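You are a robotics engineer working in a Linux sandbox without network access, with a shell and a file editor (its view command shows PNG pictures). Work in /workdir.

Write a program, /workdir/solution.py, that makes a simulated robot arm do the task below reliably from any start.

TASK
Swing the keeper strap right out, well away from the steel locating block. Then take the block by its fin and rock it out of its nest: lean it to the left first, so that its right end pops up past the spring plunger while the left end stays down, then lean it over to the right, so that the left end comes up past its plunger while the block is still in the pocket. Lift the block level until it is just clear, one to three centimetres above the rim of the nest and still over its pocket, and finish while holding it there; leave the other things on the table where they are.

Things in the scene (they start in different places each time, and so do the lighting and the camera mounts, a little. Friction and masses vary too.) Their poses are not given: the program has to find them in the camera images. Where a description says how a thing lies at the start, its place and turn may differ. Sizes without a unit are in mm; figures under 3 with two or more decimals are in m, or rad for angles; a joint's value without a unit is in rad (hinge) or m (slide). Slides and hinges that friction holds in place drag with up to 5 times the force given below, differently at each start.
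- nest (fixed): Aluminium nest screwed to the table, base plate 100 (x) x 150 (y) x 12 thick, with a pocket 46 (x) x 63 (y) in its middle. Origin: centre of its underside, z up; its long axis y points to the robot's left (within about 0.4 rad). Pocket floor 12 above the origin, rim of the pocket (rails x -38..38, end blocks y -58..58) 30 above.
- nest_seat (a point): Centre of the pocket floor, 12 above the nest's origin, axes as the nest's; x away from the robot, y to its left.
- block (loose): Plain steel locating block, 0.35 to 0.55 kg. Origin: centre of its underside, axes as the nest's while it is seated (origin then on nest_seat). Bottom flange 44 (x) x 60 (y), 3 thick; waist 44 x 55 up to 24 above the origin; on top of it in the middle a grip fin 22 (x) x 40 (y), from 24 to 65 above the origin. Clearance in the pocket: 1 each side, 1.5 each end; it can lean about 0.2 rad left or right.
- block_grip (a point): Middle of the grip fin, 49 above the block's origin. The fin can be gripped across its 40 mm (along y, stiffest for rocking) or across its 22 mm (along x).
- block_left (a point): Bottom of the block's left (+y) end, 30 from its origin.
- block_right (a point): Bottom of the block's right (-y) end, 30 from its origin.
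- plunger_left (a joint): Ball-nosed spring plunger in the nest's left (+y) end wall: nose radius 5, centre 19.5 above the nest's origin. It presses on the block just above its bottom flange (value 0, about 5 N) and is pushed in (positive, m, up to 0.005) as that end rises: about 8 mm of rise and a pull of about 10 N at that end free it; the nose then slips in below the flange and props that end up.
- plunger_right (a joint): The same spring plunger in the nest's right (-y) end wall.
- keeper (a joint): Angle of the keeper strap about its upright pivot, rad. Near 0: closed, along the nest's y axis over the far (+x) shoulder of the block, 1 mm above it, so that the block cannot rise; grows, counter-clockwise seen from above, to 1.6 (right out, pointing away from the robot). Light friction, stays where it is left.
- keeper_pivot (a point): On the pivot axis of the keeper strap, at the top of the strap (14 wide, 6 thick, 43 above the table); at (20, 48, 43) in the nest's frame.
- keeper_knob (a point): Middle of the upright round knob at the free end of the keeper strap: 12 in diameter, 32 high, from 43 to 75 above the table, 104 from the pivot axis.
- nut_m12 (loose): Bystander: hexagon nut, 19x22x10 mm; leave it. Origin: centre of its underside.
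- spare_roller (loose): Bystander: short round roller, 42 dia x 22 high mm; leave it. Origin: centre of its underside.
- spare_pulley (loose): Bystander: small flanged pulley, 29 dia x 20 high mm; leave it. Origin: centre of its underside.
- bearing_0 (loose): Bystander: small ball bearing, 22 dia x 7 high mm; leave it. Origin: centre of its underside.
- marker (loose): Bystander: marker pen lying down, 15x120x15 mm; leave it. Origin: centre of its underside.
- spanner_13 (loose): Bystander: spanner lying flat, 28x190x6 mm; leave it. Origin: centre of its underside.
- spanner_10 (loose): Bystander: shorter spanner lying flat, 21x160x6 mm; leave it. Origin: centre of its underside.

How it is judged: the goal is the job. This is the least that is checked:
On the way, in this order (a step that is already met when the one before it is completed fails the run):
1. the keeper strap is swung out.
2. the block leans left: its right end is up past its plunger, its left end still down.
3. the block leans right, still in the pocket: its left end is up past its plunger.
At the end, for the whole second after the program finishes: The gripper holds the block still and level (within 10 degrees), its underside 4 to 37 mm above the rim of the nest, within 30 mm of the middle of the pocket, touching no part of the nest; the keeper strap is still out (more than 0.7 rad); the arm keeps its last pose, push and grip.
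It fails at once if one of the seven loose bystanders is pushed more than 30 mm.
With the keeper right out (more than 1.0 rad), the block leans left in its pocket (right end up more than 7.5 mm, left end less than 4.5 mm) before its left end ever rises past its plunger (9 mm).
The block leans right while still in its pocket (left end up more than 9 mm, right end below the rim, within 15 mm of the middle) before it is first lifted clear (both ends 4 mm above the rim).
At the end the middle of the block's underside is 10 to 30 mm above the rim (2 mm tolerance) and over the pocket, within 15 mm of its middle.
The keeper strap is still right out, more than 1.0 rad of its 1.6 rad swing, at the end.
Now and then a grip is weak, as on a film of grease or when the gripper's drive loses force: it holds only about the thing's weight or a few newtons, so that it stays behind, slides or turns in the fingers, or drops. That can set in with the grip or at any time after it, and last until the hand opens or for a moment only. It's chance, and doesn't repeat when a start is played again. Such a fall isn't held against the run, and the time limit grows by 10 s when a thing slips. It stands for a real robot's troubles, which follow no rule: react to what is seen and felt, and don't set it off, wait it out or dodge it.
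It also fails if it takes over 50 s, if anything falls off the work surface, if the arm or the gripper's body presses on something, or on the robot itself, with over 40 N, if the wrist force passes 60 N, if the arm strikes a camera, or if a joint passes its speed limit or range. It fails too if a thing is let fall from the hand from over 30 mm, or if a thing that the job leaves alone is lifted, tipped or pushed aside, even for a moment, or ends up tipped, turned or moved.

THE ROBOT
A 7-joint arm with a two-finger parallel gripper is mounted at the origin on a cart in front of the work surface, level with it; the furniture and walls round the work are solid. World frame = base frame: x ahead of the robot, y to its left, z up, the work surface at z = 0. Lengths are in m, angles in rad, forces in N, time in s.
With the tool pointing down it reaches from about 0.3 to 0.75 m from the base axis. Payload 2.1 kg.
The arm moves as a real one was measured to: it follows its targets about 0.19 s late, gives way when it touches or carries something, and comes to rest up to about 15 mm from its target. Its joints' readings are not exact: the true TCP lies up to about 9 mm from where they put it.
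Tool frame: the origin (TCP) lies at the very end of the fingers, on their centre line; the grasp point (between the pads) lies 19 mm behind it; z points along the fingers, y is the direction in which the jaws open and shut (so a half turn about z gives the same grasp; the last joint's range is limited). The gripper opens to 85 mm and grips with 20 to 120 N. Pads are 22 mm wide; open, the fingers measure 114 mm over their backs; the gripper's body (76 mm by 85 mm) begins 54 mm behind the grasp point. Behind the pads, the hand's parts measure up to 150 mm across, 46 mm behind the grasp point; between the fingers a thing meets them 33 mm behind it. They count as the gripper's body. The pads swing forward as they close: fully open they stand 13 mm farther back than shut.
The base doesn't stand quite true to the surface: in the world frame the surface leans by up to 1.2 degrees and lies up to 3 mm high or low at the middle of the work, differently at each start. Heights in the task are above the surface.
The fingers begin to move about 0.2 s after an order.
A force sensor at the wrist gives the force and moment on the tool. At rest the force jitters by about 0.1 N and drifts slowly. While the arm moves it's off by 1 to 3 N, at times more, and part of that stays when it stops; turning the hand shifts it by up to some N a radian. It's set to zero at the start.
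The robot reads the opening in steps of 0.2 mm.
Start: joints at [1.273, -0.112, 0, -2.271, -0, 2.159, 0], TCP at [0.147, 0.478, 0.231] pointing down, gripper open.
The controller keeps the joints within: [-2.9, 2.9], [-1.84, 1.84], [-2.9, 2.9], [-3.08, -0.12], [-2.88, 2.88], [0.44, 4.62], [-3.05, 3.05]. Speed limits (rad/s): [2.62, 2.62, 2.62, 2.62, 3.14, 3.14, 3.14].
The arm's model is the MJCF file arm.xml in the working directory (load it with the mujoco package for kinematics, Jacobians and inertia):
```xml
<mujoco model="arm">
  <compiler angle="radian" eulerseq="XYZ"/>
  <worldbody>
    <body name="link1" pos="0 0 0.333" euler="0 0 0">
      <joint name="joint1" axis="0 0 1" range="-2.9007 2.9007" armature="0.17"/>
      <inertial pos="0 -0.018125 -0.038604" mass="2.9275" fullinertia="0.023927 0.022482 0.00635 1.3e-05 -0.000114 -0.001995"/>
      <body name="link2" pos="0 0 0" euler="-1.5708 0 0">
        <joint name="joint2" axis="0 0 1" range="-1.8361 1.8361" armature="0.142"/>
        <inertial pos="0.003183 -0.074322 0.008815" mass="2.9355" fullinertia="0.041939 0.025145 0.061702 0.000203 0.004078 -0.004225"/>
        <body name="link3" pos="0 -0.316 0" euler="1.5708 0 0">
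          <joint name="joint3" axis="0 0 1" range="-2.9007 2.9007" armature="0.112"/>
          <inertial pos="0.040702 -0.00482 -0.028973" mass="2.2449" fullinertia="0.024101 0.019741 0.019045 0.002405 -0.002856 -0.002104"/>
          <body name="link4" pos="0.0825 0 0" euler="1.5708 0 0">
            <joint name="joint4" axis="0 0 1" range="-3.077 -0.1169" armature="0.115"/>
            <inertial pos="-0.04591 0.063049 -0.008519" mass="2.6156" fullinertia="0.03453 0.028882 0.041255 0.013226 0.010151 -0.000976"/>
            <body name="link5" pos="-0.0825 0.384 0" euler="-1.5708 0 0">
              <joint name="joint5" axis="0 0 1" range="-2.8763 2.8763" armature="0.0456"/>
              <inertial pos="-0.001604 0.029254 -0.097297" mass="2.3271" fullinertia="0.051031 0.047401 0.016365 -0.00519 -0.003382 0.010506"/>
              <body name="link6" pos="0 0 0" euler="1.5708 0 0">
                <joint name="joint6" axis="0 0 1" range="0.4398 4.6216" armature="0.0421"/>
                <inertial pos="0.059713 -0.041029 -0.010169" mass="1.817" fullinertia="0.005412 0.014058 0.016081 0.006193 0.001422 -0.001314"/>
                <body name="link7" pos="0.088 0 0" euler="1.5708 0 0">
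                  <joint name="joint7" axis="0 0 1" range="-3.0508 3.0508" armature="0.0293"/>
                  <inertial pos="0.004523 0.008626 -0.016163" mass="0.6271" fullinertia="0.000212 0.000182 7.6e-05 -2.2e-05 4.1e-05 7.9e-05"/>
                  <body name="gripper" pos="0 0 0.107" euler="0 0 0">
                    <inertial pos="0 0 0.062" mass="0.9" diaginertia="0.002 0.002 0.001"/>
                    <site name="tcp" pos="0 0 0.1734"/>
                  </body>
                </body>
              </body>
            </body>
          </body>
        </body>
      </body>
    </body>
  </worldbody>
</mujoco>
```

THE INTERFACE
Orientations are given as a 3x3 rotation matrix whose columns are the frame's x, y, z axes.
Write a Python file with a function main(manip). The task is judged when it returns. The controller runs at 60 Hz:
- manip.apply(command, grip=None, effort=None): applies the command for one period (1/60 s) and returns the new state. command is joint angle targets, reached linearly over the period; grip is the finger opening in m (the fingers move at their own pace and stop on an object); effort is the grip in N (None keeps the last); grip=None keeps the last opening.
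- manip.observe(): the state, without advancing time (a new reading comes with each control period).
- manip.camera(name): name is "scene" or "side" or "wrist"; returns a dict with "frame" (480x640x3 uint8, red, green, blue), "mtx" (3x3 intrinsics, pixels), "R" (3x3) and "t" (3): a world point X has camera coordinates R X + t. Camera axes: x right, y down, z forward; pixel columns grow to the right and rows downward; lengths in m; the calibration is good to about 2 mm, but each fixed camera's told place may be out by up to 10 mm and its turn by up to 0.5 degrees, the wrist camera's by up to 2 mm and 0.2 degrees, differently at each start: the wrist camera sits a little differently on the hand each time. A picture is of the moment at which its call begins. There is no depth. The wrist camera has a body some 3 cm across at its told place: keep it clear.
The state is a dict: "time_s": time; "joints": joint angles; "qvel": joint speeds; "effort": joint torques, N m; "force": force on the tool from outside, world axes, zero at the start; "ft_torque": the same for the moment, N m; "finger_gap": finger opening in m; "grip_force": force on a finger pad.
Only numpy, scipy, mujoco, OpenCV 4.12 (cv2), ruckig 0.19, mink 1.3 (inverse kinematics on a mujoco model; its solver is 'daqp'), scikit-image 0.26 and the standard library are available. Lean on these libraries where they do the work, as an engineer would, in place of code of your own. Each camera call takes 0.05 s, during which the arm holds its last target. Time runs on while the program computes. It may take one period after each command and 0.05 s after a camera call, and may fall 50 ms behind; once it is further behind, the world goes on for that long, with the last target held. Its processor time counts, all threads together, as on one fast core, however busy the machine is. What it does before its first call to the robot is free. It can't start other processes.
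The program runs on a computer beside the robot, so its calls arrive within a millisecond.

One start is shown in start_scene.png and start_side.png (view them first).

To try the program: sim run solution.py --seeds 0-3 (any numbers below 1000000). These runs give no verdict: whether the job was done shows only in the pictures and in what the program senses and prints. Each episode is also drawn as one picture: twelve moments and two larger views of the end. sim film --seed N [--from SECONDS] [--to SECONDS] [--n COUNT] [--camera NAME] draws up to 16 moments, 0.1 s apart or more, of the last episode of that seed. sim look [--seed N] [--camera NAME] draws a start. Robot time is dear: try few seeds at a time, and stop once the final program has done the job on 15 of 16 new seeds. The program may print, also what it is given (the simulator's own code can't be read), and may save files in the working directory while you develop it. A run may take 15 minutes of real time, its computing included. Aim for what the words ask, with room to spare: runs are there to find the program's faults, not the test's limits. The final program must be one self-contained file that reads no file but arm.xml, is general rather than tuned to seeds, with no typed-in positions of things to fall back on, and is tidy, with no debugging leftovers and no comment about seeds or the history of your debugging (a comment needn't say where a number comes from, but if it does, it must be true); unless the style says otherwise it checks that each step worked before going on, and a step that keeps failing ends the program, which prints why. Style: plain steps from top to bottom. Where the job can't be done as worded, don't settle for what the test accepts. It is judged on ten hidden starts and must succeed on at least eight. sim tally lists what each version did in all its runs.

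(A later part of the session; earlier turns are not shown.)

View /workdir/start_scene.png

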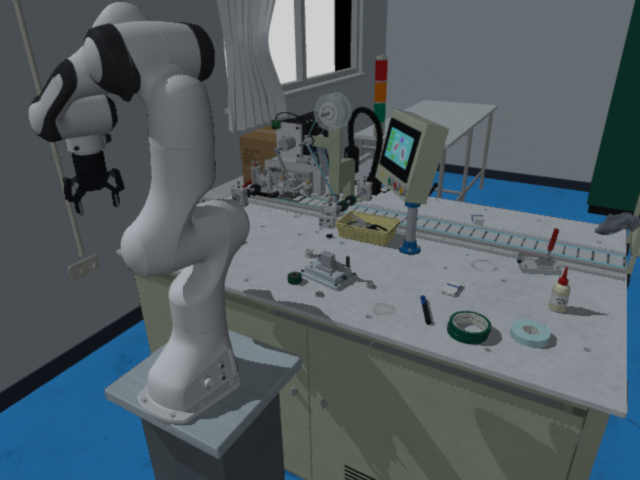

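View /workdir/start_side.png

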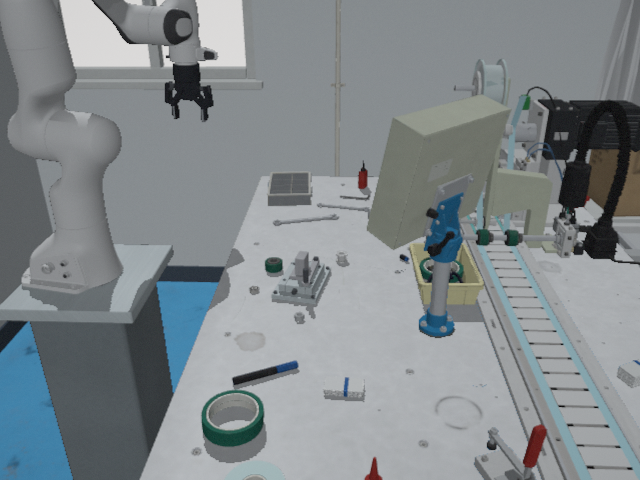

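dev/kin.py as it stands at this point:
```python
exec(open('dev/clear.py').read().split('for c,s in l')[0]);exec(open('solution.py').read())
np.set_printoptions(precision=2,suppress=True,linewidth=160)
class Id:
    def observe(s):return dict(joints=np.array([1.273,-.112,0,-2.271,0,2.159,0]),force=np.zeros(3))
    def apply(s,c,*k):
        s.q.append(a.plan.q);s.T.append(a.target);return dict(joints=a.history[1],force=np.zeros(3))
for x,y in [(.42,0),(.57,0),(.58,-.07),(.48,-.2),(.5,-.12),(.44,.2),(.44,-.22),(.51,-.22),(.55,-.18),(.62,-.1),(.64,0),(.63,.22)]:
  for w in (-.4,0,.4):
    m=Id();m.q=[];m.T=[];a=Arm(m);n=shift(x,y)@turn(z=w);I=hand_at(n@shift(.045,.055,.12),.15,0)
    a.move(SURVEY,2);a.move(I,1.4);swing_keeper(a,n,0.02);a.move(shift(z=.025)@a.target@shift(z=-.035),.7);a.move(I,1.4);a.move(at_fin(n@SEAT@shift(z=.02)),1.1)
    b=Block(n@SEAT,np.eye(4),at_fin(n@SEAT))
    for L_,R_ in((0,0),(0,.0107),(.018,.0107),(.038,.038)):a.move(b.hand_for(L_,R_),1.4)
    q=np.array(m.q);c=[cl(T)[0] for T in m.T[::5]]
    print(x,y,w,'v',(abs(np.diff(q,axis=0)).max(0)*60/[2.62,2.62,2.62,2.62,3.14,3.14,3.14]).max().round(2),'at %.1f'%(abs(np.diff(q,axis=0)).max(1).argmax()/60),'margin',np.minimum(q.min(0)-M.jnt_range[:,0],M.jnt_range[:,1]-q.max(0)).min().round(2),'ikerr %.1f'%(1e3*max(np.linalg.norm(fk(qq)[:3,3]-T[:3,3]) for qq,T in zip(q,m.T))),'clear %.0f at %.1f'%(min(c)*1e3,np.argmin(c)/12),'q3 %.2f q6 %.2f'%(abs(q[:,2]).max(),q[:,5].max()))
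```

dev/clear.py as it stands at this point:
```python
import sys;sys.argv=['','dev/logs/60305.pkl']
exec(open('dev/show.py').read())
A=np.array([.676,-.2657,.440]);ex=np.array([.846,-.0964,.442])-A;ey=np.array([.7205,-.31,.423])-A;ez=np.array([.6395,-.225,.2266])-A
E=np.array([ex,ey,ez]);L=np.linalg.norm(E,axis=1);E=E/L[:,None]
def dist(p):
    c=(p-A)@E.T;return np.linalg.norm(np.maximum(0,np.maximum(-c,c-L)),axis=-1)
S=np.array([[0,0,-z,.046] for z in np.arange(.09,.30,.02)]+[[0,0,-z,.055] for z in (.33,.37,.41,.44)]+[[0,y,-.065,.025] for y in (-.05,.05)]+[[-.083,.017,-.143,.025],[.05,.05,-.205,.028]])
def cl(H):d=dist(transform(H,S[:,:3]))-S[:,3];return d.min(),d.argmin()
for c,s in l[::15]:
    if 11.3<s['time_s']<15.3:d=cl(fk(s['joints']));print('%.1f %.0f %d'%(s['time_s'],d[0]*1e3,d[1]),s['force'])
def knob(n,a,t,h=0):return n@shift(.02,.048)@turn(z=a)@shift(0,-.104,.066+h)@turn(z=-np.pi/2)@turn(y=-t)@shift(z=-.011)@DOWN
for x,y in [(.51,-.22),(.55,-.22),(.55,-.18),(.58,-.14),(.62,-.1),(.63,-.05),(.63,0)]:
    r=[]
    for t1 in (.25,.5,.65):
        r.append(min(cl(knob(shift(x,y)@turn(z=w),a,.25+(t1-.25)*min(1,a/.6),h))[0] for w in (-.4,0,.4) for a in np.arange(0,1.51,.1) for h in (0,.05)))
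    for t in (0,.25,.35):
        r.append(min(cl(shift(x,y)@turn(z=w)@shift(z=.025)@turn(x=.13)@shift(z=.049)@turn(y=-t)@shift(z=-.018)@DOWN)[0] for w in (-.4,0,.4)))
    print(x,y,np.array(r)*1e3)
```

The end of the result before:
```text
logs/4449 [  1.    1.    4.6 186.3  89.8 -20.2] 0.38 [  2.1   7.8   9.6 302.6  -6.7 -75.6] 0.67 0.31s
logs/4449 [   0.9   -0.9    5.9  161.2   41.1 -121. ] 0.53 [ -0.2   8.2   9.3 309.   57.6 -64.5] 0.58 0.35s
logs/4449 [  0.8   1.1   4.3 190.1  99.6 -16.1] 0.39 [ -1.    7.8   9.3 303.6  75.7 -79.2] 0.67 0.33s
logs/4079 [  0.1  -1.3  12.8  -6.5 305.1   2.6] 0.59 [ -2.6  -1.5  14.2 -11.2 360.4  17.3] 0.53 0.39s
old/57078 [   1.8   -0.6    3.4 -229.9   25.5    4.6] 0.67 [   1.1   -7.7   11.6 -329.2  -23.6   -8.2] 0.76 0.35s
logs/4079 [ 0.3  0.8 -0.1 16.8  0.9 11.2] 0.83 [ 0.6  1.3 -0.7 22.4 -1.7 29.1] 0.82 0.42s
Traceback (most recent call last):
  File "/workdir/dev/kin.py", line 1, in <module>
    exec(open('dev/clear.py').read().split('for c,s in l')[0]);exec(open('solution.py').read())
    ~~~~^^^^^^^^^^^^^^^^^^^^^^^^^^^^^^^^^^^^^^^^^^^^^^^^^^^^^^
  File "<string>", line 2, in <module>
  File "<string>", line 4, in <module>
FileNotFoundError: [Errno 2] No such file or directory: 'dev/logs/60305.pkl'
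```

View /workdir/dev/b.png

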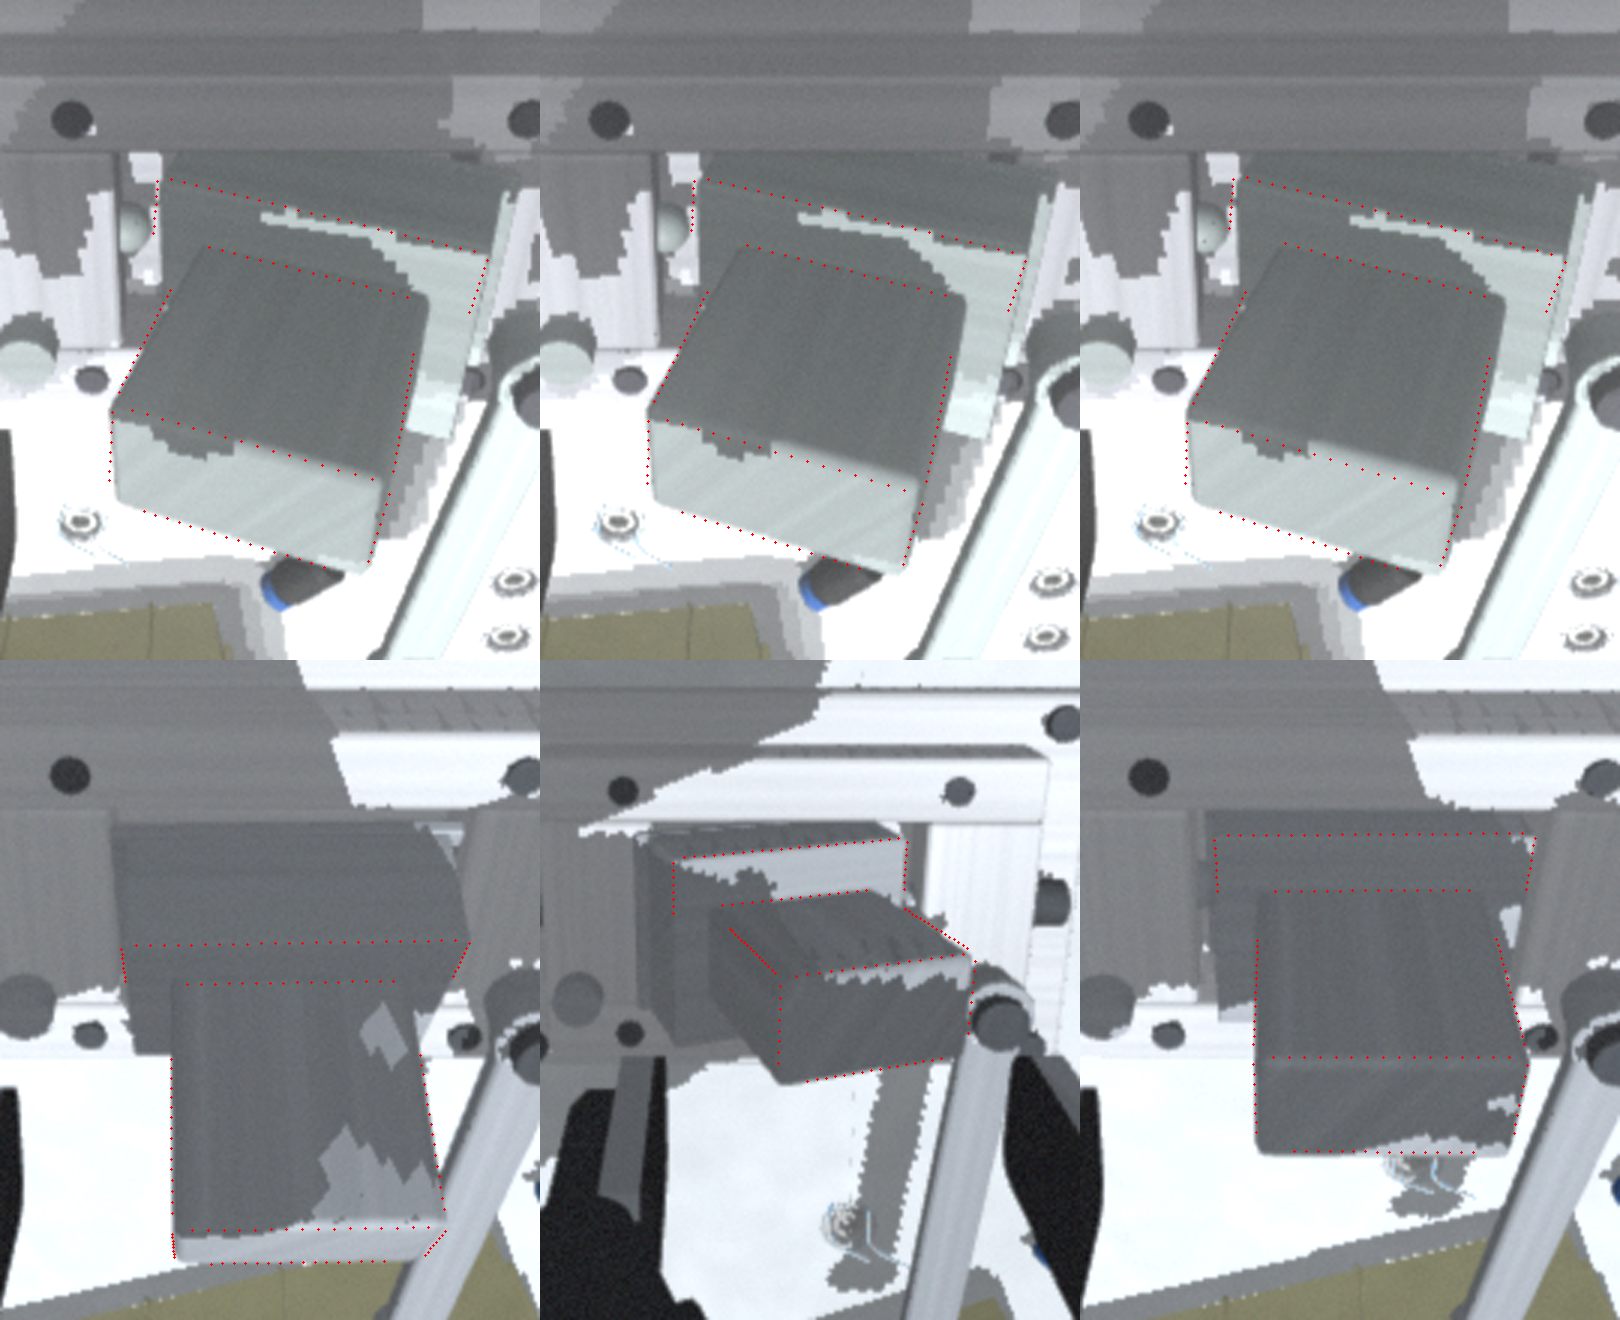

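```bash
cd /workdir && sed -i 's#dev/logs/60305#dev/old/60305#' dev/clear.py && python dev/kin.py | cut -c1-75; (cat dev/try.py; echo 'FAULT=(6.25,99,.0432)')>dev/fb.py; (cat dev/try.py; echo 'FAULT=(2.6,99,.0425)')>dev/fc.py; sim run dev/fb.py --seeds 16; sim run dev/fc.py --seeds 7
```

```bash
cd /workdir && cat solution.py
```

```text
seed 16: ran (30.98 s, 0.43 s of it while the program computed)
  peaks (forces smoothed over 0.04 s; joint_speed as a share of its limit): {'wrist_N': 6.0, 'joint_speed': 0.41}
  printed:
      keeper 0.09 [ 622.2   92.5    6.8  -12.6  -11.8 -114.8]
      keeper 1.47 [ 622.5   92.5    7.3  -19.8  -20.2 -116.3]
      lies [ 0.5  0.3  0.4 10.8 -6.   2.8] m0.98
      16.4 left end -0.2 mm up, right end -0.5 mm up [ 0.9  1.1  1.9 -5.7] slip [ 0.4  0.7 -0.8 -5.6  7.8 -8.5] m0.89 F [-0.  -0.   0.2] g103
      18.0 left end -0.5 mm up, right end 11.2 mm up [-0.5 -1.   6.8 -6.2] slip [ -0.5  -0.9   0.2 -16.    7.5  -6.4] m0.85 F [0.1 0.3 4.2] g104
      20.3 left end 18.5 mm up, right end 10.1 mm up [ 0.3  1.6 -8.4 10.2] slip [ 0.6  1.  -0.6 16.5 -6.9  9.2] m0.88 F [ 0.   1.2 -4.1] g103
      22.5 left end 9.5 mm up, right end 10.3 mm up [ -0.7  -2.3  -9.4 -69.2] slip [ -3.   -2.7 -31.3 -14.6  -4.5 -66.2] m0.64 F [-0.2 -0.3 -0.1] g0
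      22.8 left end 8.0 mm up, right end 9.1 mm up [ -0.2  -2.8  -6.8 -91.9] slip [  3.3  -0.4   2.3  -4.   -3.9 -24. ] m0.64 F [-0.   0.3  0.1] g0
    block: it is not hanging level over the pocket (left end 8.0 mm up, right end 9.1 mm up)
      22.8 left end 8.5 mm up, right end 9.1 mm up [ -0.2  -2.3 -11.7 -78.3] slip [  0.3  -2.8 -28.7  -9.4 -13.2 -76.5] m0.64 F [-0.   0.3  0.1] g0
      lies [  0.1   1.8   7.  198.5  -5.  -10.1] m0.91
      27.0 left end 12.6 mm up, right end 0.0 mm up [0.  2.4 6.  1.5] slip [-0.1  0.4 -0.8 11.4 12.2 10.4] m0.87 F [ 0.  -1.8  0.7] g103
      29.3 left end 37.9 mm up, right end 38.0 mm up [-0.1  0.   4.8 -2.5] slip [-0.1 -0.1 -0.2 -2.5  4.4  0.6] m0.84 F [-0.1  0.  -5.1] g102
      29.6 left end 37.9 mm up, right end 38.1 mm up [-0.3  0.2  5.9 -2.1] slip [-0.1 -0.1  0.  -1.3  1.1 -0.7] m0.89 F [-0.3  0.1 -4.9] g102
    done: holding the block 20 mm above the rim
    dev/logs/4449.pkl
seed 16 drawn, picture: /workdir/pics/film_17_16.png
1 run
seed 7: ran (30.92 s, 0.37 s of it while the program computed)
  peaks (forces smoothed over 0.04 s; joint_speed as a share of its limit): {'wrist_N': 7.78, 'joint_speed': 0.47}
  printed:
      keeper 0.01 [ 472.4  177.7    6.     9.3  -29.5 -208.3]
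      keeper 1.49 [ 472.5  177.7    6.2    9.7  -31.9 -209.6]
      lies [  0.7  -0.5   0.8  -3.2 -17.6  -8.2] m0.92
      16.5 left end -0.8 mm up, right end -0.8 mm up [  0.8   0.6   5.4 -11.8] slip [ 0.1  1.1 -1.6  3.9 23.  -3.6] m0.94 F [ 0.  -0.6  1.6] g103
      18.1 left end -1.2 mm up, right end 10.5 mm up [-0.1 -1.6  0.3 -0.9] slip [  0.2  -0.6  -0.3 -13.4  -0.3  -0.8] m0.88 F [0.4 0.3 4.1] g103
      20.4 left end 20.7 mm up, right end 13.4 mm up [ -0.6  -0.2 -58.7  33.6] slip [ -0.7  -1.    1.6  -1.4 -55.2  35.9] m0.64 F [0.6 2.8 1.4] g1
      22.6 left end 14.0 mm up, right end 13.5 mm up [ 1.  -0.9 22.9  2.8] slip [  1.1  -0.2 -23.9   9.   23.1   3.6] m0.78 F [ 0.  -0.4 -1. ] g0
      22.9 left end 13.8 mm up, right end 13.0 mm up [ 1.  -0.5 26.   4.8] slip [ 0.   0.3 -0.4  6.4  3.   2. ] m0.81 F [ 0.1 -0.5 -1.1] g0
    block: it is not hanging level over the pocket (left end 13.8 mm up, right end 13.0 mm up)
      22.9 left end 13.8 mm up, right end 13.1 mm up [ 0.9 -0.7 26.8  1.2] slip [  1.1  -0.  -24.2  12.   27.    2. ] m0.81 F [ 0.1 -0.5 -1.1] g0
      lies [ 0.3 -0.1 12.  13.7 46.5  4.7] m0.91
      27.0 left end 11.3 mm up, right end 11.2 mm up [ 1.3  0.1 59.3 -0.9] slip [  1.    0.2  -0.7 -11.7  12.9  -6. ] m0.94 F [ 0.3 -0.8 -0.2] g101
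      29.2 left end 37.5 mm up, right end 37.5 mm up [-0.2 -0.1  2.5 -0.5] slip [-0.   0.  -0.2 -0.2  2.7  0.1] m0.91 F [ 0.2  0.3 -3.8] g101
      29.5 left end 37.6 mm up, right end 37.7 mm up [ 0.  -0.1 -4.1  1.3] slip [ 0.2 -0.   0.1 -0.6 -6.6  1.9] m0.91 F [ 0.3  0.3 -3.8] g101
    done: holding the block 20 mm above the rim
    dev/logs/9252.pkl
seed 7 drawn, picture: /workdir/pics/film_18_7.png
1 run
Traceback (most recent call last):
  File "/workdir/dev/kin.py", line 10, in <module>
    a.move(SURVEY,2);a.move(I,1.4);swing_keeper(a,n,0.02);a.move(shift(z=.025)@a.target@shift(z=-.035),.7);a.move(I,1.4);a.move(at_fin(n@SEAT@shift(z=.02)),1.1)
           ^^^^^^
NameError: name 'SURVEY' is not defined
```

```text
"""Swing the keeper out, rock the locating block out of its nest and hold it just above the rim."""
from collections import deque

import cv2
import mink
import mujoco
import numpy as np
from scipy.ndimage import map_coordinates
from scipy.optimize import least_squares
from scipy.spatial.transform import Rotation

MM = 1e-3
DT = 1 / 60


class StepFailed(Exception):
    """A step did not work; the message says why."""


# ---------------------------------------------------------------- poses (4x4)

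def shift(x=0.0, y=0.0, z=0.0):
    T = np.eye(4)
    T[:3, 3] = x, y, z
    return T


def turn(x=0.0, y=0.0, z=0.0):
    T = np.eye(4)
    T[:3, :3] = Rotation.from_rotvec([x, y, z]).as_matrix()
    return T


def from_vector(v):
    return shift(*v[:3]) @ turn(*v[3:])


def to_vector(T):
    return np.r_[T[:3, 3], Rotation.from_matrix(T[:3, :3]).as_rotvec()]


def relative(frame, T):
    return np.linalg.solve(frame, T)


def transform(T, points):
    return points @ T[:3, :3].T + T[:3, 3]


DOWN = turn(x=np.pi)  # fingers down, jaws along y, camera on the -x side


# ---------------------------------------------------------------- arm

class Arm:
    """Follows tool paths, making up for the lag, softness and friction of the arm's own servo."""

    JOINT_STIFFNESS = np.diag([40.0, 30, 50, 25, 35, 25, 10])
    JOINT_DAMPING = np.diag([4.0, 6, 5, 5, 3, 2, 1])
    FLANGE_STIFFNESS = np.diag([400.0] * 3 + [15] * 3)
    FLANGE_DAMPING = np.diag([37.0] * 3 + [2] * 3)
    FRICTION = np.array([0.68, 1.2, 0.56, 0.93, 1.18, 0.66, 0.4])
    DEAD_TICKS = 5
    GAIN = 0.8
    INTEGRAL_GAIN = 3.0
    FORCE_LIMIT = 35.0

    def __init__(self, manip):
        self.model = mujoco.MjModel.from_xml_path("arm.xml")
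        self.data = mujoco.MjData(self.model)
        self.plan = mink.Configuration(self.model)
        self.tool_task = mink.FrameTask("tcp", "site", position_cost=1.0, orientation_cost=0.3)
        # A weak, slow pull leaves the elbow free to help where the wrist nears its singularity.
        self.elbow_task = mink.PostureTask(self.model, cost=0.005, gain=0.004)
        self.elbow_task.set_target(np.array([0, 0, 0, -2.2, 0, 2.4, 0]))
        self.limits = [mink.ConfigurationLimit(self.model, min_distance_from_limits=0.1),
                       mink.VelocityLimit(self.model, {f"joint{i}": 2.1 for i in range(1, 8)})]
        self.manip = manip
        self.state = manip.observe()
        self.grip = None, None  # opening, force
        self.lift = 0.0
        self.integral = np.zeros(7)
        self.force_zero = np.zeros(3)
        self.rest_here()

    @property
    def pose(self):
        """Tool pose according to the joint readings."""
        self.data.qpos[:] = self.state["joints"]
        mujoco.mj_kinematics(self.model, self.data)
        T = shift(*self.data.site("tcp").xpos)
        T[:3, :3] = self.data.site("tcp").xmat.reshape(3, 3)
        return T

    @property
    def force(self):
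        return self.state["force"] - self.force_zero

    def zero_force(self):
        self.force_zero = np.array(self.state["force"])

    def rest_here(self):
        """Take the present pose as the target."""
        q = np.array(self.state["joints"])
        self.plan.update(q)
        self.history = deque([q] * (self.DEAD_TICKS + 1), maxlen=self.DEAD_TICKS + 1)
        self.target = self.pose

    def tick(self, target, lift=0.0):
        """One control period towards a tool pose, with an extra upward force `lift`."""
        self.target = target
        self.lift += 0.5 * (lift - self.lift)
        self.tool_task.set_target(mink.SE3.from_matrix(target))
        for _ in range(2):
            step = mink.solve_ik(self.plan, [self.tool_task, self.elbow_task], DT / 2, "daqp", limits=self.limits)
            self.plan.integrate_inplace(step, DT / 2)
        q = self.plan.q
        speed = (q - self.history[-1]) / DT
        acceleration = (speed - (self.history[-1] - self.history[-2]) / DT) / DT
        self.history.append(q)
        error = self.history[0] - self.state["joints"]

        model, data = self.model, self.plan.data
        flange, tool, inertial = np.zeros((6, 7)), np.zeros((3, 7)), np.zeros(7)
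        mujoco.mj_forward(model, data)
        mujoco.mj_jacBody(model, data, flange[:3], flange[3:], model.body("gripper").id)
        mujoco.mj_jacSite(model, data, tool, None, model.site("tcp").id)
        mujoco.mj_mulM(model, data, inertial, np.clip(acceleration, -5, 5))
        stiffness = self.JOINT_STIFFNESS + flange.T @ self.FLANGE_STIFFNESS @ flange
        damping = self.JOINT_DAMPING + flange.T @ self.FLANGE_DAMPING @ flange

        self.integral += self.INTEGRAL_GAIN * DT * stiffness @ error
        self.integral = np.clip(self.integral, -1.5 * self.FRICTION, 1.5 * self.FRICTION)
        friction = 0.8 * self.FRICTION * np.clip(speed / 0.01 + error / 0.004, -1, 1)
        torque = inertial + damping @ speed + friction + self.integral + tool[2] * self.lift
        command = q + self.GAIN * error + np.linalg.solve(stiffness, torque)
        self.state = self.manip.apply(command, *self.grip)

    def follow(self, path, duration, settle=0.3, lift=lambda arm: 0.0, force_limit=FORCE_LIMIT):
        """Run smoothly along path(0..1), then settle; stop if the wrist force grows too large."""
        moving = round(duration / DT)
        for k in range(moving + round(settle / DT)):
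            u = min(1.0, (k + 1) / moving)
            self.tick(path(u ** 3 * (10 - 15 * u + 6 * u * u)), lift(self))
            if np.linalg.norm(self.force) > force_limit:
                self.rest_here()
                self.integral[:] = 0
                for _ in range(20):
                    self.tick(self.target)
                raise StepFailed(f"the hand met more than {force_limit:.0f} N")

    def move(self, goal, duration, **options):
        """Straight line to a tool pose."""
        start = self.target
        change = to_vector(relative(start, goal))
        self.follow(lambda s: start @ from_vector(s * change), duration, **options)

    def wait(self, duration, **options):
        self.move(self.target, duration, settle=0, **options)


# ---------------------------------------------------------------- vision

# Dark round heads in the nest's frame: x, y, z, radius.
HEADS = MM * np.array([[43 * i, 66 * j, 15, 4.4] for i in (-1, 1) for j in (-1, 1)]
                      + [[30.5 * i, 38 * j, 31.3, 3.4] for i in (-1, 1) for j in (-1, 1)]
                      + [[20, 48, 47, 6.4]])
PLUNGER_BODIES = MM * np.array([[0, -64, 22], [0, 64, 22]])
PIVOT = shift(20 * MM, 48 * MM)
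KNOB_REACH = 104 * MM


class View:
    """A wrist picture, as log brightness so that contrast is alike in light and shadow."""

    def __init__(self, shot):
        grey = cv2.cvtColor(shot["frame"], cv2.COLOR_RGB2GRAY).astype(np.float32)
        self.image = cv2.GaussianBlur(np.log(grey + 5), (0, 0), 0.6)
        self.matrix = shot["mtx"] @ np.c_[shot["R"], shot["t"]]
        self.focal = shot["mtx"][0, 0]
        self.eye = -shot["R"].T @ shot["t"]

    def project(self, frame, points):
        p = transform(self.matrix @ frame, points)
        return p[..., :2] / p[..., 2:]

    def sample(self, pixels):
        return map_coordinates(self.image, [pixels[..., 1], pixels[..., 0]], order=1, mode="nearest")


def circle(count):
    angles = np.linspace(0, 2 * np.pi, count, endpoint=False)
    return np.c_[np.cos(angles), np.sin(angles), np.zeros(count)]


def search_nest(view):
    """Rough nest pose: where its pattern of dark spots best matches the picture."""
    smooth = cv2.GaussianBlur(view.image, (0, 0), 2.0)
    xx, yy, xy = (cv2.Sobel(smooth, cv2.CV_32F, *order, scale=0.25) for order in ((2, 0), (0, 2), (1, 1)))
    spots = np.clip((xx + yy) / 2 - np.hypot((xx - yy) / 2, xy), 0, 0.025)
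    spots = cv2.GaussianBlur(cv2.dilate(spots, np.ones((3, 3), np.uint8)), (0, 0), 0.8)

    cell, rows, columns, margin = 2 * MM, 300, 400, 45
    corner = view.eye[:2] + [-0.2, -0.4]
    marks = np.r_[HEADS[:, :3], PLUNGER_BODIES]
    layers = {}
    for z in set(marks[:, 2]):
        to_world = np.array([[0, cell, corner[0]], [cell, 0, corner[1]], [0, 0, z], [0, 0, 1]])
        layers[z] = cv2.warpPerspective(spots, view.matrix @ to_world, (columns, rows),
                                        flags=cv2.INTER_LINEAR | cv2.WARP_INVERSE_MAP)
    best_score, best = -1.0, None
    for yaw in np.arange(-0.6, 0.601, 0.025):
        offsets = np.rint(transform(turn(z=yaw), marks)[:, :2] / cell).astype(int)
        score = sum(layers[z][margin + i:rows - margin + i, margin + j:columns - margin + j]
                    for (i, j), z in zip(offsets, marks[:, 2]))
        if score.max() > best_score:
            place = corner + cell * (margin + np.array(np.unravel_index(score.argmax(), score.shape)))
            best_score, best = score.max(), shift(*place) @ turn(z=yaw)
    return best


def pixel_grid(span, step):
    steps = np.arange(-span, span + step / 2, step)
    return np.stack(np.meshgrid(steps, steps), -1).reshape(-1, 2)


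def head_contrast(view, nest, head, offsets):
    """Outside less inside brightness (-1..1) round a head's rim, for each offset from its expected pixel."""
    rim = view.project(nest, head[:3] + head[3] * circle(20))
    outward = rim - rim.mean(axis=0)
    outward /= np.linalg.norm(outward, axis=1, keepdims=True)
    rims = rim + offsets[:, None]
    return np.tanh((view.sample(rims + outward) - view.sample(rims - outward)) / 0.3)


def find_head(view, nest, head, offset):
    """Pixel centre of a dark head near its expected place, or None."""
    for trials in (pixel_grid(3, 1), pixel_grid(1, 0.2)):
        contrast = head_contrast(view, nest, head, offset + trials)
        best = contrast.mean(axis=1).argmax()
        offset = offset + trials[best]
    return view.project(nest, head[:3]) + offset if np.mean(contrast[best] > 0.25) >= 0.7 else None


def fit_nest(view, guess):
    """Nest pose from its screw heads; the guess steadies what they leave loose."""
    nest = guess
    spread = np.array([0.01, 0.01, 0.01, 0.01, 0.01, 0.05])
    trials = pixel_grid(round(12 * MM * view.focal / np.linalg.norm(view.eye - nest[:3, 3])), 1)
    votes = sum(np.maximum(head_contrast(view, nest, head, trials).mean(axis=1), 0) for head in HEADS)
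    for offset in (trials[votes.argmax()], np.zeros(2)):
        centres = [find_head(view, nest, head, offset) for head in HEADS]
        seen = np.array([c is not None for c in centres])
        if seen.sum() < 3:
            raise StepFailed("too few of the nest's screw heads are in sight")
        found = np.array([c for c in centres if c is not None])

        def misfit(v):
            return view.project(guess @ from_vector(v), HEADS[seen, :3]) - found

        fit = least_squares(lambda v: np.r_[misfit(v).ravel(), 0.4 * v / spread], np.zeros(6),
                            loss="soft_l1", f_scale=0.5, x_scale=spread)
        nest = guess @ from_vector(fit.x)
    if np.sum(np.linalg.norm(misfit(fit.x), axis=1) < 1.2) < 4:
        raise StepFailed("the dark spots in the picture do not fit the nest")
    return nest


def keeper_angle(view, nest):
    """Angle at which the outlines of the dark knob and of the strap best match the picture."""
    angles = np.arange(-0.1, 1.7, 0.005)
    along = np.linspace(-90, -25, 20)
    ring = circle(16)
    knob_scores, strap_scores = [], []
    for angle in angles:
        keeper = nest @ PIVOT @ turn(z=angle)
        foot, top = (view.project(keeper, [0, -KNOB_REACH, z] + 6 * MM * ring) for z in (43 * MM, 75 * MM))
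        outward = top - top.mean(axis=0)
        outward /= np.linalg.norm(outward, axis=1, keepdims=True)
        facing = outward @ (top - foot).mean(axis=0)
        flanks = np.argsort(abs(facing))[:2]
        rim = np.concatenate([np.where(facing[:, None] > 0, top, foot)]
                             + [(foot + f * (top - foot))[flanks] for f in (0.2, 0.4, 0.6, 0.8)])
        normals = 1.5 * np.concatenate([outward] + 4 * [outward[flanks]])
        knob_scores.append(np.tanh((view.sample(rim + normals) - view.sample(rim - normals)) / 0.4).mean())
        across = [view.sample(view.project(keeper, MM * np.c_[np.full(20, x), along, np.full(20, 43)]))
                  for x in (-9, -5, 9, 5)]
        strap_scores.append(np.tanh(np.r_[across[0] - across[1], across[2] - across[3]] / 0.15).mean())
    scores = np.array(knob_scores) + 0.5 * np.array(strap_scores)
    if scores.max() < 0.35:
        raise StepFailed("the keeper is not in sight")
    return angles[scores.argmax()]


def block_edges():
    """Short pieces of the block's edges, each running with its usually brighter side on the same hand."""
    edges = [((-22, 25, 23.7), (-22, -25, 23.7), 3),  # shoulder
             ((-11, -17, 25), (-11, 17, 25), 2),  # foot of the fin
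             ((-10.6, 17, 64.5), (-10.6, -17, 64.5), 2),  # top of the fin, near and far
             ((10.6, 14, 64.6), (10.6, -14, 64.6), 2),
             ((-10.6, -19.9, 38), (-10.6, -19.9, 62), 2),  # sides of the fin
             ((-10.6, 19.6, 62), (-10.6, 19.6, 38), 2),
             ((-9, -19.9, 64.5), (6, -19.9, 64.5), 1),
             ((6, 19.7, 64.7), (-9, 19.7, 64.7), 1),
             ((-21, -27.4, 23.7), (-10, -27.4, 23.7), 1),  # ends of the shoulder
             ((-10, 27.3, 23.7), (-21, 27.3, 23.7), 1)]
    return MM * np.concatenate([np.linspace(a, b, 8 * n).reshape(n, 8, 3) for a, b, n in edges])


def from_vectors(vectors):
    poses = np.tile(np.eye(4), (len(vectors), 1, 1))
    poses[:, :3, :3] = Rotation.from_rotvec(vectors[:, 3:]).as_matrix()
    poses[:, :3, 3] = vectors[:, :3]
    return poses


def pose_grid(x, z, roll, pitch):
    """Every combination of the given shifts and tilts, as poses."""
    return from_vectors(np.stack(np.meshgrid(x, 0, z, roll, pitch, 0), -1).reshape(-1, 6))


EDGES = block_edges()
EDGE_WEIGHTS = np.ones(len(EDGES))
EDGE_WEIGHTS[5:7] = 0.5  # the fin's near top edge is bevelled, so it seems to shift with the light

# Ways the block can have moved in the hand or can lie in the nest: poses to try, and their likely spread.
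IN_HAND = (shift(z=49 * MM)
           @ pose_grid(x=MM * np.arange(-5, 5.1, 1), z=MM * np.arange(-36, 6.1, 1.5),
                       roll=(-0.04, 0, 0.04), pitch=np.arange(-0.24, 0.241, 0.03))
           @ shift(z=-49 * MM),
           np.array([3 * MM, 2 * MM, 15 * MM, 0.04, 0.025, 0.015]))
IN_NEST = (pose_grid(x=MM * np.arange(-4, 4.1, 2), z=MM * np.arange(0, 19, 2),
                     roll=np.arange(-0.33, 0.331, 0.03), pitch=np.arange(-0.36, 0.361, 0.03)),
           np.array([1.5 * MM, 2 * MM, 15 * MM, 0.15, 0.04, 0.015]))


def edge_normals(pixels):
    along = pixels[:, -1] - pixels[:, 0]
    return (along[:, ::-1] * [1, -1] / np.linalg.norm(along, axis=1, keepdims=True))[:, None]


def rank_blocks(view, expected, moves):
    """Order of the trial poses, those whose edges fall on the picture's edges first."""
    smooth = cv2.GaussianBlur(view.image, (0, 0), 1.0)
    slope = cv2.merge([cv2.Sobel(smooth, cv2.CV_32F, *order, scale=1 / 8) for order in ((1, 0), (0, 1))])
    points = np.c_[EDGES[:, ::2].reshape(-1, 3), np.ones(4 * len(EDGES))]
    p = (view.matrix @ expected @ moves).astype(np.float32) @ points.T.astype(np.float32)
    slopes = cv2.remap(slope, p[:, 0] / p[:, 2], p[:, 1] / p[:, 2], cv2.INTER_LINEAR)
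    slopes = slopes.reshape(len(moves), len(EDGES), 4, 2)
    normals = edge_normals(view.project(expected, EDGES)).astype(np.float32)
    across = slopes[..., 0] * normals[..., 0] + slopes[..., 1] * normals[..., 1]
    strength = np.tanh(across / 0.025).mean(axis=2)
    return np.argsort(-np.maximum(strength, -0.6 * strength).mean(axis=1))


def refine_block(view, expected, move, spread):
    """Pull a trial pose onto the nearest edges; returns the pose and the share of edges that fit."""
    v, offsets = to_vector(move), np.arange(-3, 3.01, 0.25)
    for _ in range(3):
        pixels = view.project(expected @ from_vector(v), EDGES)
        normals = edge_normals(pixels)
        probes = pixels + offsets[:, None, None, None] * normals
        step = np.median(view.sample(probes + 0.7 * normals) - view.sample(probes - 0.7 * normals), axis=2)
        profile = np.maximum(step, -0.4 * step)
        clear = profile.max(axis=0) > 0.02
        found = offsets[(profile * np.exp(-(offsets[:, None] / 4) ** 2)).argmax(axis=0)]

        def misfit(v):
            moved = view.project(expected @ from_vector(v), EDGES) - pixels
            return (moved * normals).sum(axis=2).mean(axis=1) - found

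        v = least_squares(lambda v: np.r_[(EDGE_WEIGHTS * misfit(v))[clear], 0.4 * v / spread], v,
                          loss="soft_l1", f_scale=0.5, x_scale=spread, max_nfev=6).x
    return expected @ from_vector(v), np.mean(clear * np.exp(-misfit(v) ** 2))


def best_block(view, expected, moves, spread):
    fits = [refine_block(view, expected, moves[i], spread) for i in rank_blocks(view, expected, moves)[:3]]
    return max(fits, key=lambda fit: fit[1])


def search_fallen_block(view, seat):
    """Widely scattered trial poses, bred towards the picture, for a block that lies askew on the nest."""
    random = np.random.default_rng(0)
    spread = np.array([4 * MM, 4 * MM, 6 * MM, 0.18, 0.2, 0.14])
    trials = [0, 0, 13 * MM, 0, 0, 0] + spread * random.standard_normal((30000, 6))
    for keep, scatter in ((1000, 0.3), (400, 0.2), (100, 0.12), (30, 0.06)):
        parents = trials[rank_blocks(view, seat, from_vectors(trials))[:keep]]
        trials = np.repeat(parents, 15000 // keep, axis=0)
        trials += scatter * spread * random.standard_normal(trials.shape)
    return best_block(view, seat, from_vectors(trials), 2 * spread)


def find_block(view, expected, held):
    """Block pose from its edges, near where the hand should be holding it or else lying in the nest."""
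    block, match = best_block(view, expected, *(IN_HAND if held else IN_NEST))
    if not held and match < 0.7:
        block, match = max((block, match), search_fallen_block(view, expected), key=lambda fit: fit[1])
    if match < 0.45:
        raise StepFailed("the block is not seen where it should be")
    return block


# ---------------------------------------------------------------- the job

SURVEY_POINTS = [(0.51, 0.03, 0.31), (0.50, -0.1, 0.26), (0.53, 0.14, 0.26)]  # hand places to search from
SEAT = shift(z=12 * MM)
ENDS = MM * np.array([[0, 30, 0], [0, -30, 0]])  # left, right
RIM = 18 * MM  # heights of the block are counted from the pocket floor
PAST_PLUNGER = 8.5 * MM
PROPPED = 10.7 * MM
CLEAR = RIM + 20 * MM
KEEPER_OUT = 1.5
KNOB_OPENING = 38 * MM
WIDE_OPEN = 85 * MM
ATTEMPTS = 5


def look(arm):
    return View(arm.manip.camera("wrist"))


def find_nest(arm):
    for point in SURVEY_POINTS:
        arm.move(shift(*point) @ DOWN, 2.0)
        view = look(arm)
        try:
            return fit_nest(view, search_nest(view))
        except StepFailed as problem:
            print(f"nest: {problem}")
    raise StepFailed("the nest was not found")


def hand_at(frame, tilt, depth):
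    """Hand pose with the fingertips `depth` past the frame's origin and the wrist leaning towards its -x."""
    return frame @ turn(y=-tilt) @ shift(z=-depth) @ DOWN


def lean_back(frame):
    """How much to lean the wrist back, 0..1: fully at the far right, where a panel overhangs the bench."""
    x, y = frame[:2, 3]
    return np.interp(x - 0.75 * y, [0.56, 0.67], [0, 1])


def at_knob(nest, angle):
    """Hand round the knob, jaws along its way. The wrist leans in over the pivot, clear of the furniture."""
    knob = nest @ PIVOT @ turn(z=angle) @ shift(0, -KNOB_REACH, 66 * MM) @ turn(z=-np.pi / 2)
    return hand_at(knob, 0.25 + 0.45 * lean_back(nest) * np.tanh(angle / 0.4), 11 * MM)


def inspect_keeper(arm, nest):
    """The nest's pose and the keeper's angle from close by, from another place if a look is unclear."""
    arm.grip = WIDE_OPEN, 20
    for x, y, z in ((45, 55, 120), (65, 80, 135), (35, 30, 135)):
        arm.move(hand_at(nest @ shift(x * MM, y * MM, z * MM), 0.15, 0), 1.4)
        view = look(arm)
        try:
            seen = fit_nest(view, nest)
            return seen, keeper_angle(view, seen)
        except StepFailed as problem:
            print(f"keeper: {problem}")
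    raise StepFailed("the nest and its keeper could not be made out")


def swing_keeper(arm, nest, angle):
    """Lead the knob round between loosely closed fingers."""
    arm.grip = KNOB_OPENING, 20
    arm.move(shift(z=50 * MM) @ at_knob(nest, angle), 1.9, settle=0.1)
    arm.zero_force()
    arm.move(at_knob(nest, angle), 0.9, settle=0.1, force_limit=15)
    arm.grip = 16 * MM, 20
    arm.wait(0.4)
    arm.follow(lambda s: at_knob(nest, angle + s * (KEEPER_OUT - angle)), 2.6, settle=0.1, force_limit=25)


def open_keeper(arm, nest):
    """Swing the keeper until it is seen to be right out; returns the nest's pose as last seen."""
    for swings in range(ATTEMPTS + 1):
        nest, angle = inspect_keeper(arm, nest)
        if angle > KEEPER_OUT - 0.2:
            return nest
        if swings == ATTEMPTS:
            raise StepFailed(f"the keeper stays at {angle:.2f} rad")
        try:
            swing_keeper(arm, nest, angle)
        except StepFailed as problem:
            print(f"keeper: {problem}")
        arm.grip = KNOB_OPENING, 20
        arm.wait(0.35)
        arm.move(shift(z=25 * MM) @ arm.target @ shift(z=-35 * MM), 0.7, settle=0)


class Block:
    """What is known of the block: its pose from the pocket floor, and the hand's pose from the block."""

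    def __init__(self, seat, pose, hand):
        self.seat, self.pose = seat, pose
        self.hold = relative(seat @ pose, hand)
        self.left, self.right = transform(pose, ENDS)[:, 2]

    def hand_for(self, left, right):
        """Hand pose that centres the block over the pocket with its ends at these heights."""
        lean = np.arcsin((left - right) / (60 * MM))
        return self.seat @ shift(z=(left + right) / 2) @ turn(x=lean) @ self.hold

    def __str__(self):
        return f"left end {self.left / MM:.1f} mm up, right end {self.right / MM:.1f} mm up"


def on_fin(arm):
    return 36 * MM < arm.state["finger_gap"] < 44 * MM


def see_held(arm, block):
    """The block as now seen in the hand."""
    if not on_fin(arm):
        raise StepFailed("the fin is not between the fingers")
    hand = arm.pose
    seen = find_block(look(arm), hand @ np.linalg.inv(block.hold), held=True)
    return Block(block.seat, relative(block.seat, seen), hand)


def slipped(before, after):
    slip = to_vector(before.hold @ np.linalg.inv(after.hold))
    return np.linalg.norm(slip[:3]) > 5 * MM or np.linalg.norm(slip[3:]) > 0.1


def carrying(arm):
    """Extra lift that takes most of the felt load, so that the soft arm does not sag."""
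    return np.clip(-0.8 * arm.force[2], 0, 25)


def at_fin(block):
    """Hand pose that grips the fin across its 40 mm, the wrist leaning back from the furniture."""
    return hand_at(block @ shift(z=49 * MM), 0.05 + 0.25 * lean_back(block) ** 3, 17 * MM)


def take_block(arm, nest):
    """Look at the block from just above its fin and grip it, however it lies in the nest."""
    arm.grip = WIDE_OPEN, 40
    arm.move(at_fin(nest @ SEAT @ shift(z=20 * MM)), 1.1)
    view = look(arm)
    try:
        nest = fit_nest(view, nest)
    except StepFailed as problem:
        print(f"nest: {problem}; keeping the pose seen before")
    seat = nest @ SEAT
    block = find_block(view, seat, held=False)
    arm.zero_force()
    arm.move(at_fin(block), 0.9, settle=0.2, force_limit=15)
    arm.zero_force()
    arm.grip = 0.0, 100
    arm.wait(0.75)
    arm.rest_here()
    return see_held(arm, Block(seat, relative(seat, block), arm.pose))


def lean_left(arm, block):
    """Pivot on the left end, pressing it down, until the right end is past its plunger."""
    arm.move(block.hand_for(0, PROPPED), 1.4, settle=0.2, lift=lambda arm: -4.0)
    seen = see_held(arm, block)
    if seen.right < PAST_PLUNGER or seen.left > 3.5 * MM:
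        raise StepFailed(f"it did not lean left ({seen})")
    return seen


def lean_right(arm, block):
    """Keep the right end on its plunger and bring the left end up and over."""
    arm.move(block.hand_for(RIM, PROPPED), 2.0, settle=0.2, lift=carrying)
    seen = see_held(arm, block)
    if seen.left < max(12 * MM, seen.right + 3 * MM) or seen.right > RIM - 2 * MM:
        raise StepFailed(f"it did not lean right ({seen})")
    return seen


def lift_clear(arm, block):
    """Level the block, lift it, and see that it hangs still over the pocket."""
    arm.move(block.hand_for(RIM, RIM), 0.7, settle=0, lift=carrying)
    arm.move(block.hand_for(CLEAR, CLEAR), 1.1, settle=0.4, lift=carrying)
    first = see_held(arm, block)
    arm.wait(0.2, lift=carrying)
    seen = see_held(arm, first)
    place = to_vector(seen.pose)
    height, off_centre, tilt = place[2], np.linalg.norm(place[:2]), np.linalg.norm(place[3:5])
    if abs(height - CLEAR) > 6 * MM or off_centre > 8 * MM or tilt > 0.11:
        raise StepFailed(f"it is not hanging level over the pocket ({seen})")
    if height < first.pose[2, 3] - 1.3 * MM:
        raise StepFailed("it is sliding out of the fingers")
    if arm.force[2] > -1.5:
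        raise StepFailed("its weight is not felt")
    return seen


def let_go(arm, block):
    """Open the hand, first lowering the block onto the plungers if it hangs above them."""
    if block is not None and on_fin(arm):
        try:
            block = see_held(arm, block)
        except StepFailed as problem:
            print(f"block: {problem}; setting it down by feel")
        rest = block.hand_for(PROPPED, PROPPED)
        if arm.pose[2, 3] > rest[2, 3] + 6 * MM:
            try:
                arm.move(rest, 1.3, settle=0.1, force_limit=10)
            except StepFailed:
                print("block: it touched down early")
    arm.rest_here()
    arm.grip = WIDE_OPEN, 40
    arm.wait(0.6)


def leans_needed(block, done):
    """A lean that was done is not repeated unless the block has dropped back behind its plungers."""
    if lean_right in done and max(block.left, block.right) > PAST_PLUNGER:
        return []
    if lean_left in done and block.right > PAST_PLUNGER:
        return [lean_right]
    return [lean_left, lean_right]


def rock_out(arm, nest):
    """Lean left, lean right, lift; after a slip or a miss, grip afresh and go on from how the block lies."""
    done = set()
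    for _ in range(ATTEMPTS):
        block = None
        try:
            block = take_block(arm, nest)
            for lean in leans_needed(block, done):
                before, block = block, lean(arm, block)
                done.add(lean)
                if slipped(before, block):
                    raise StepFailed("it slipped in the fingers")
            return lift_clear(arm, block)
        except StepFailed as problem:
            print(f"block: {problem}")
            let_go(arm, block)
    raise StepFailed("the block could not be rocked out")


def main(manip):
    arm = Arm(manip)
    try:
        nest = find_nest(arm)
        nest = open_keeper(arm, nest)
        block = rock_out(arm, nest)
        print(f"done: holding the block {(block.pose[2, 3] - RIM) / MM:.0f} mm above the rim")
    except StepFailed as problem:
        print(f"stopped: {problem}")
```

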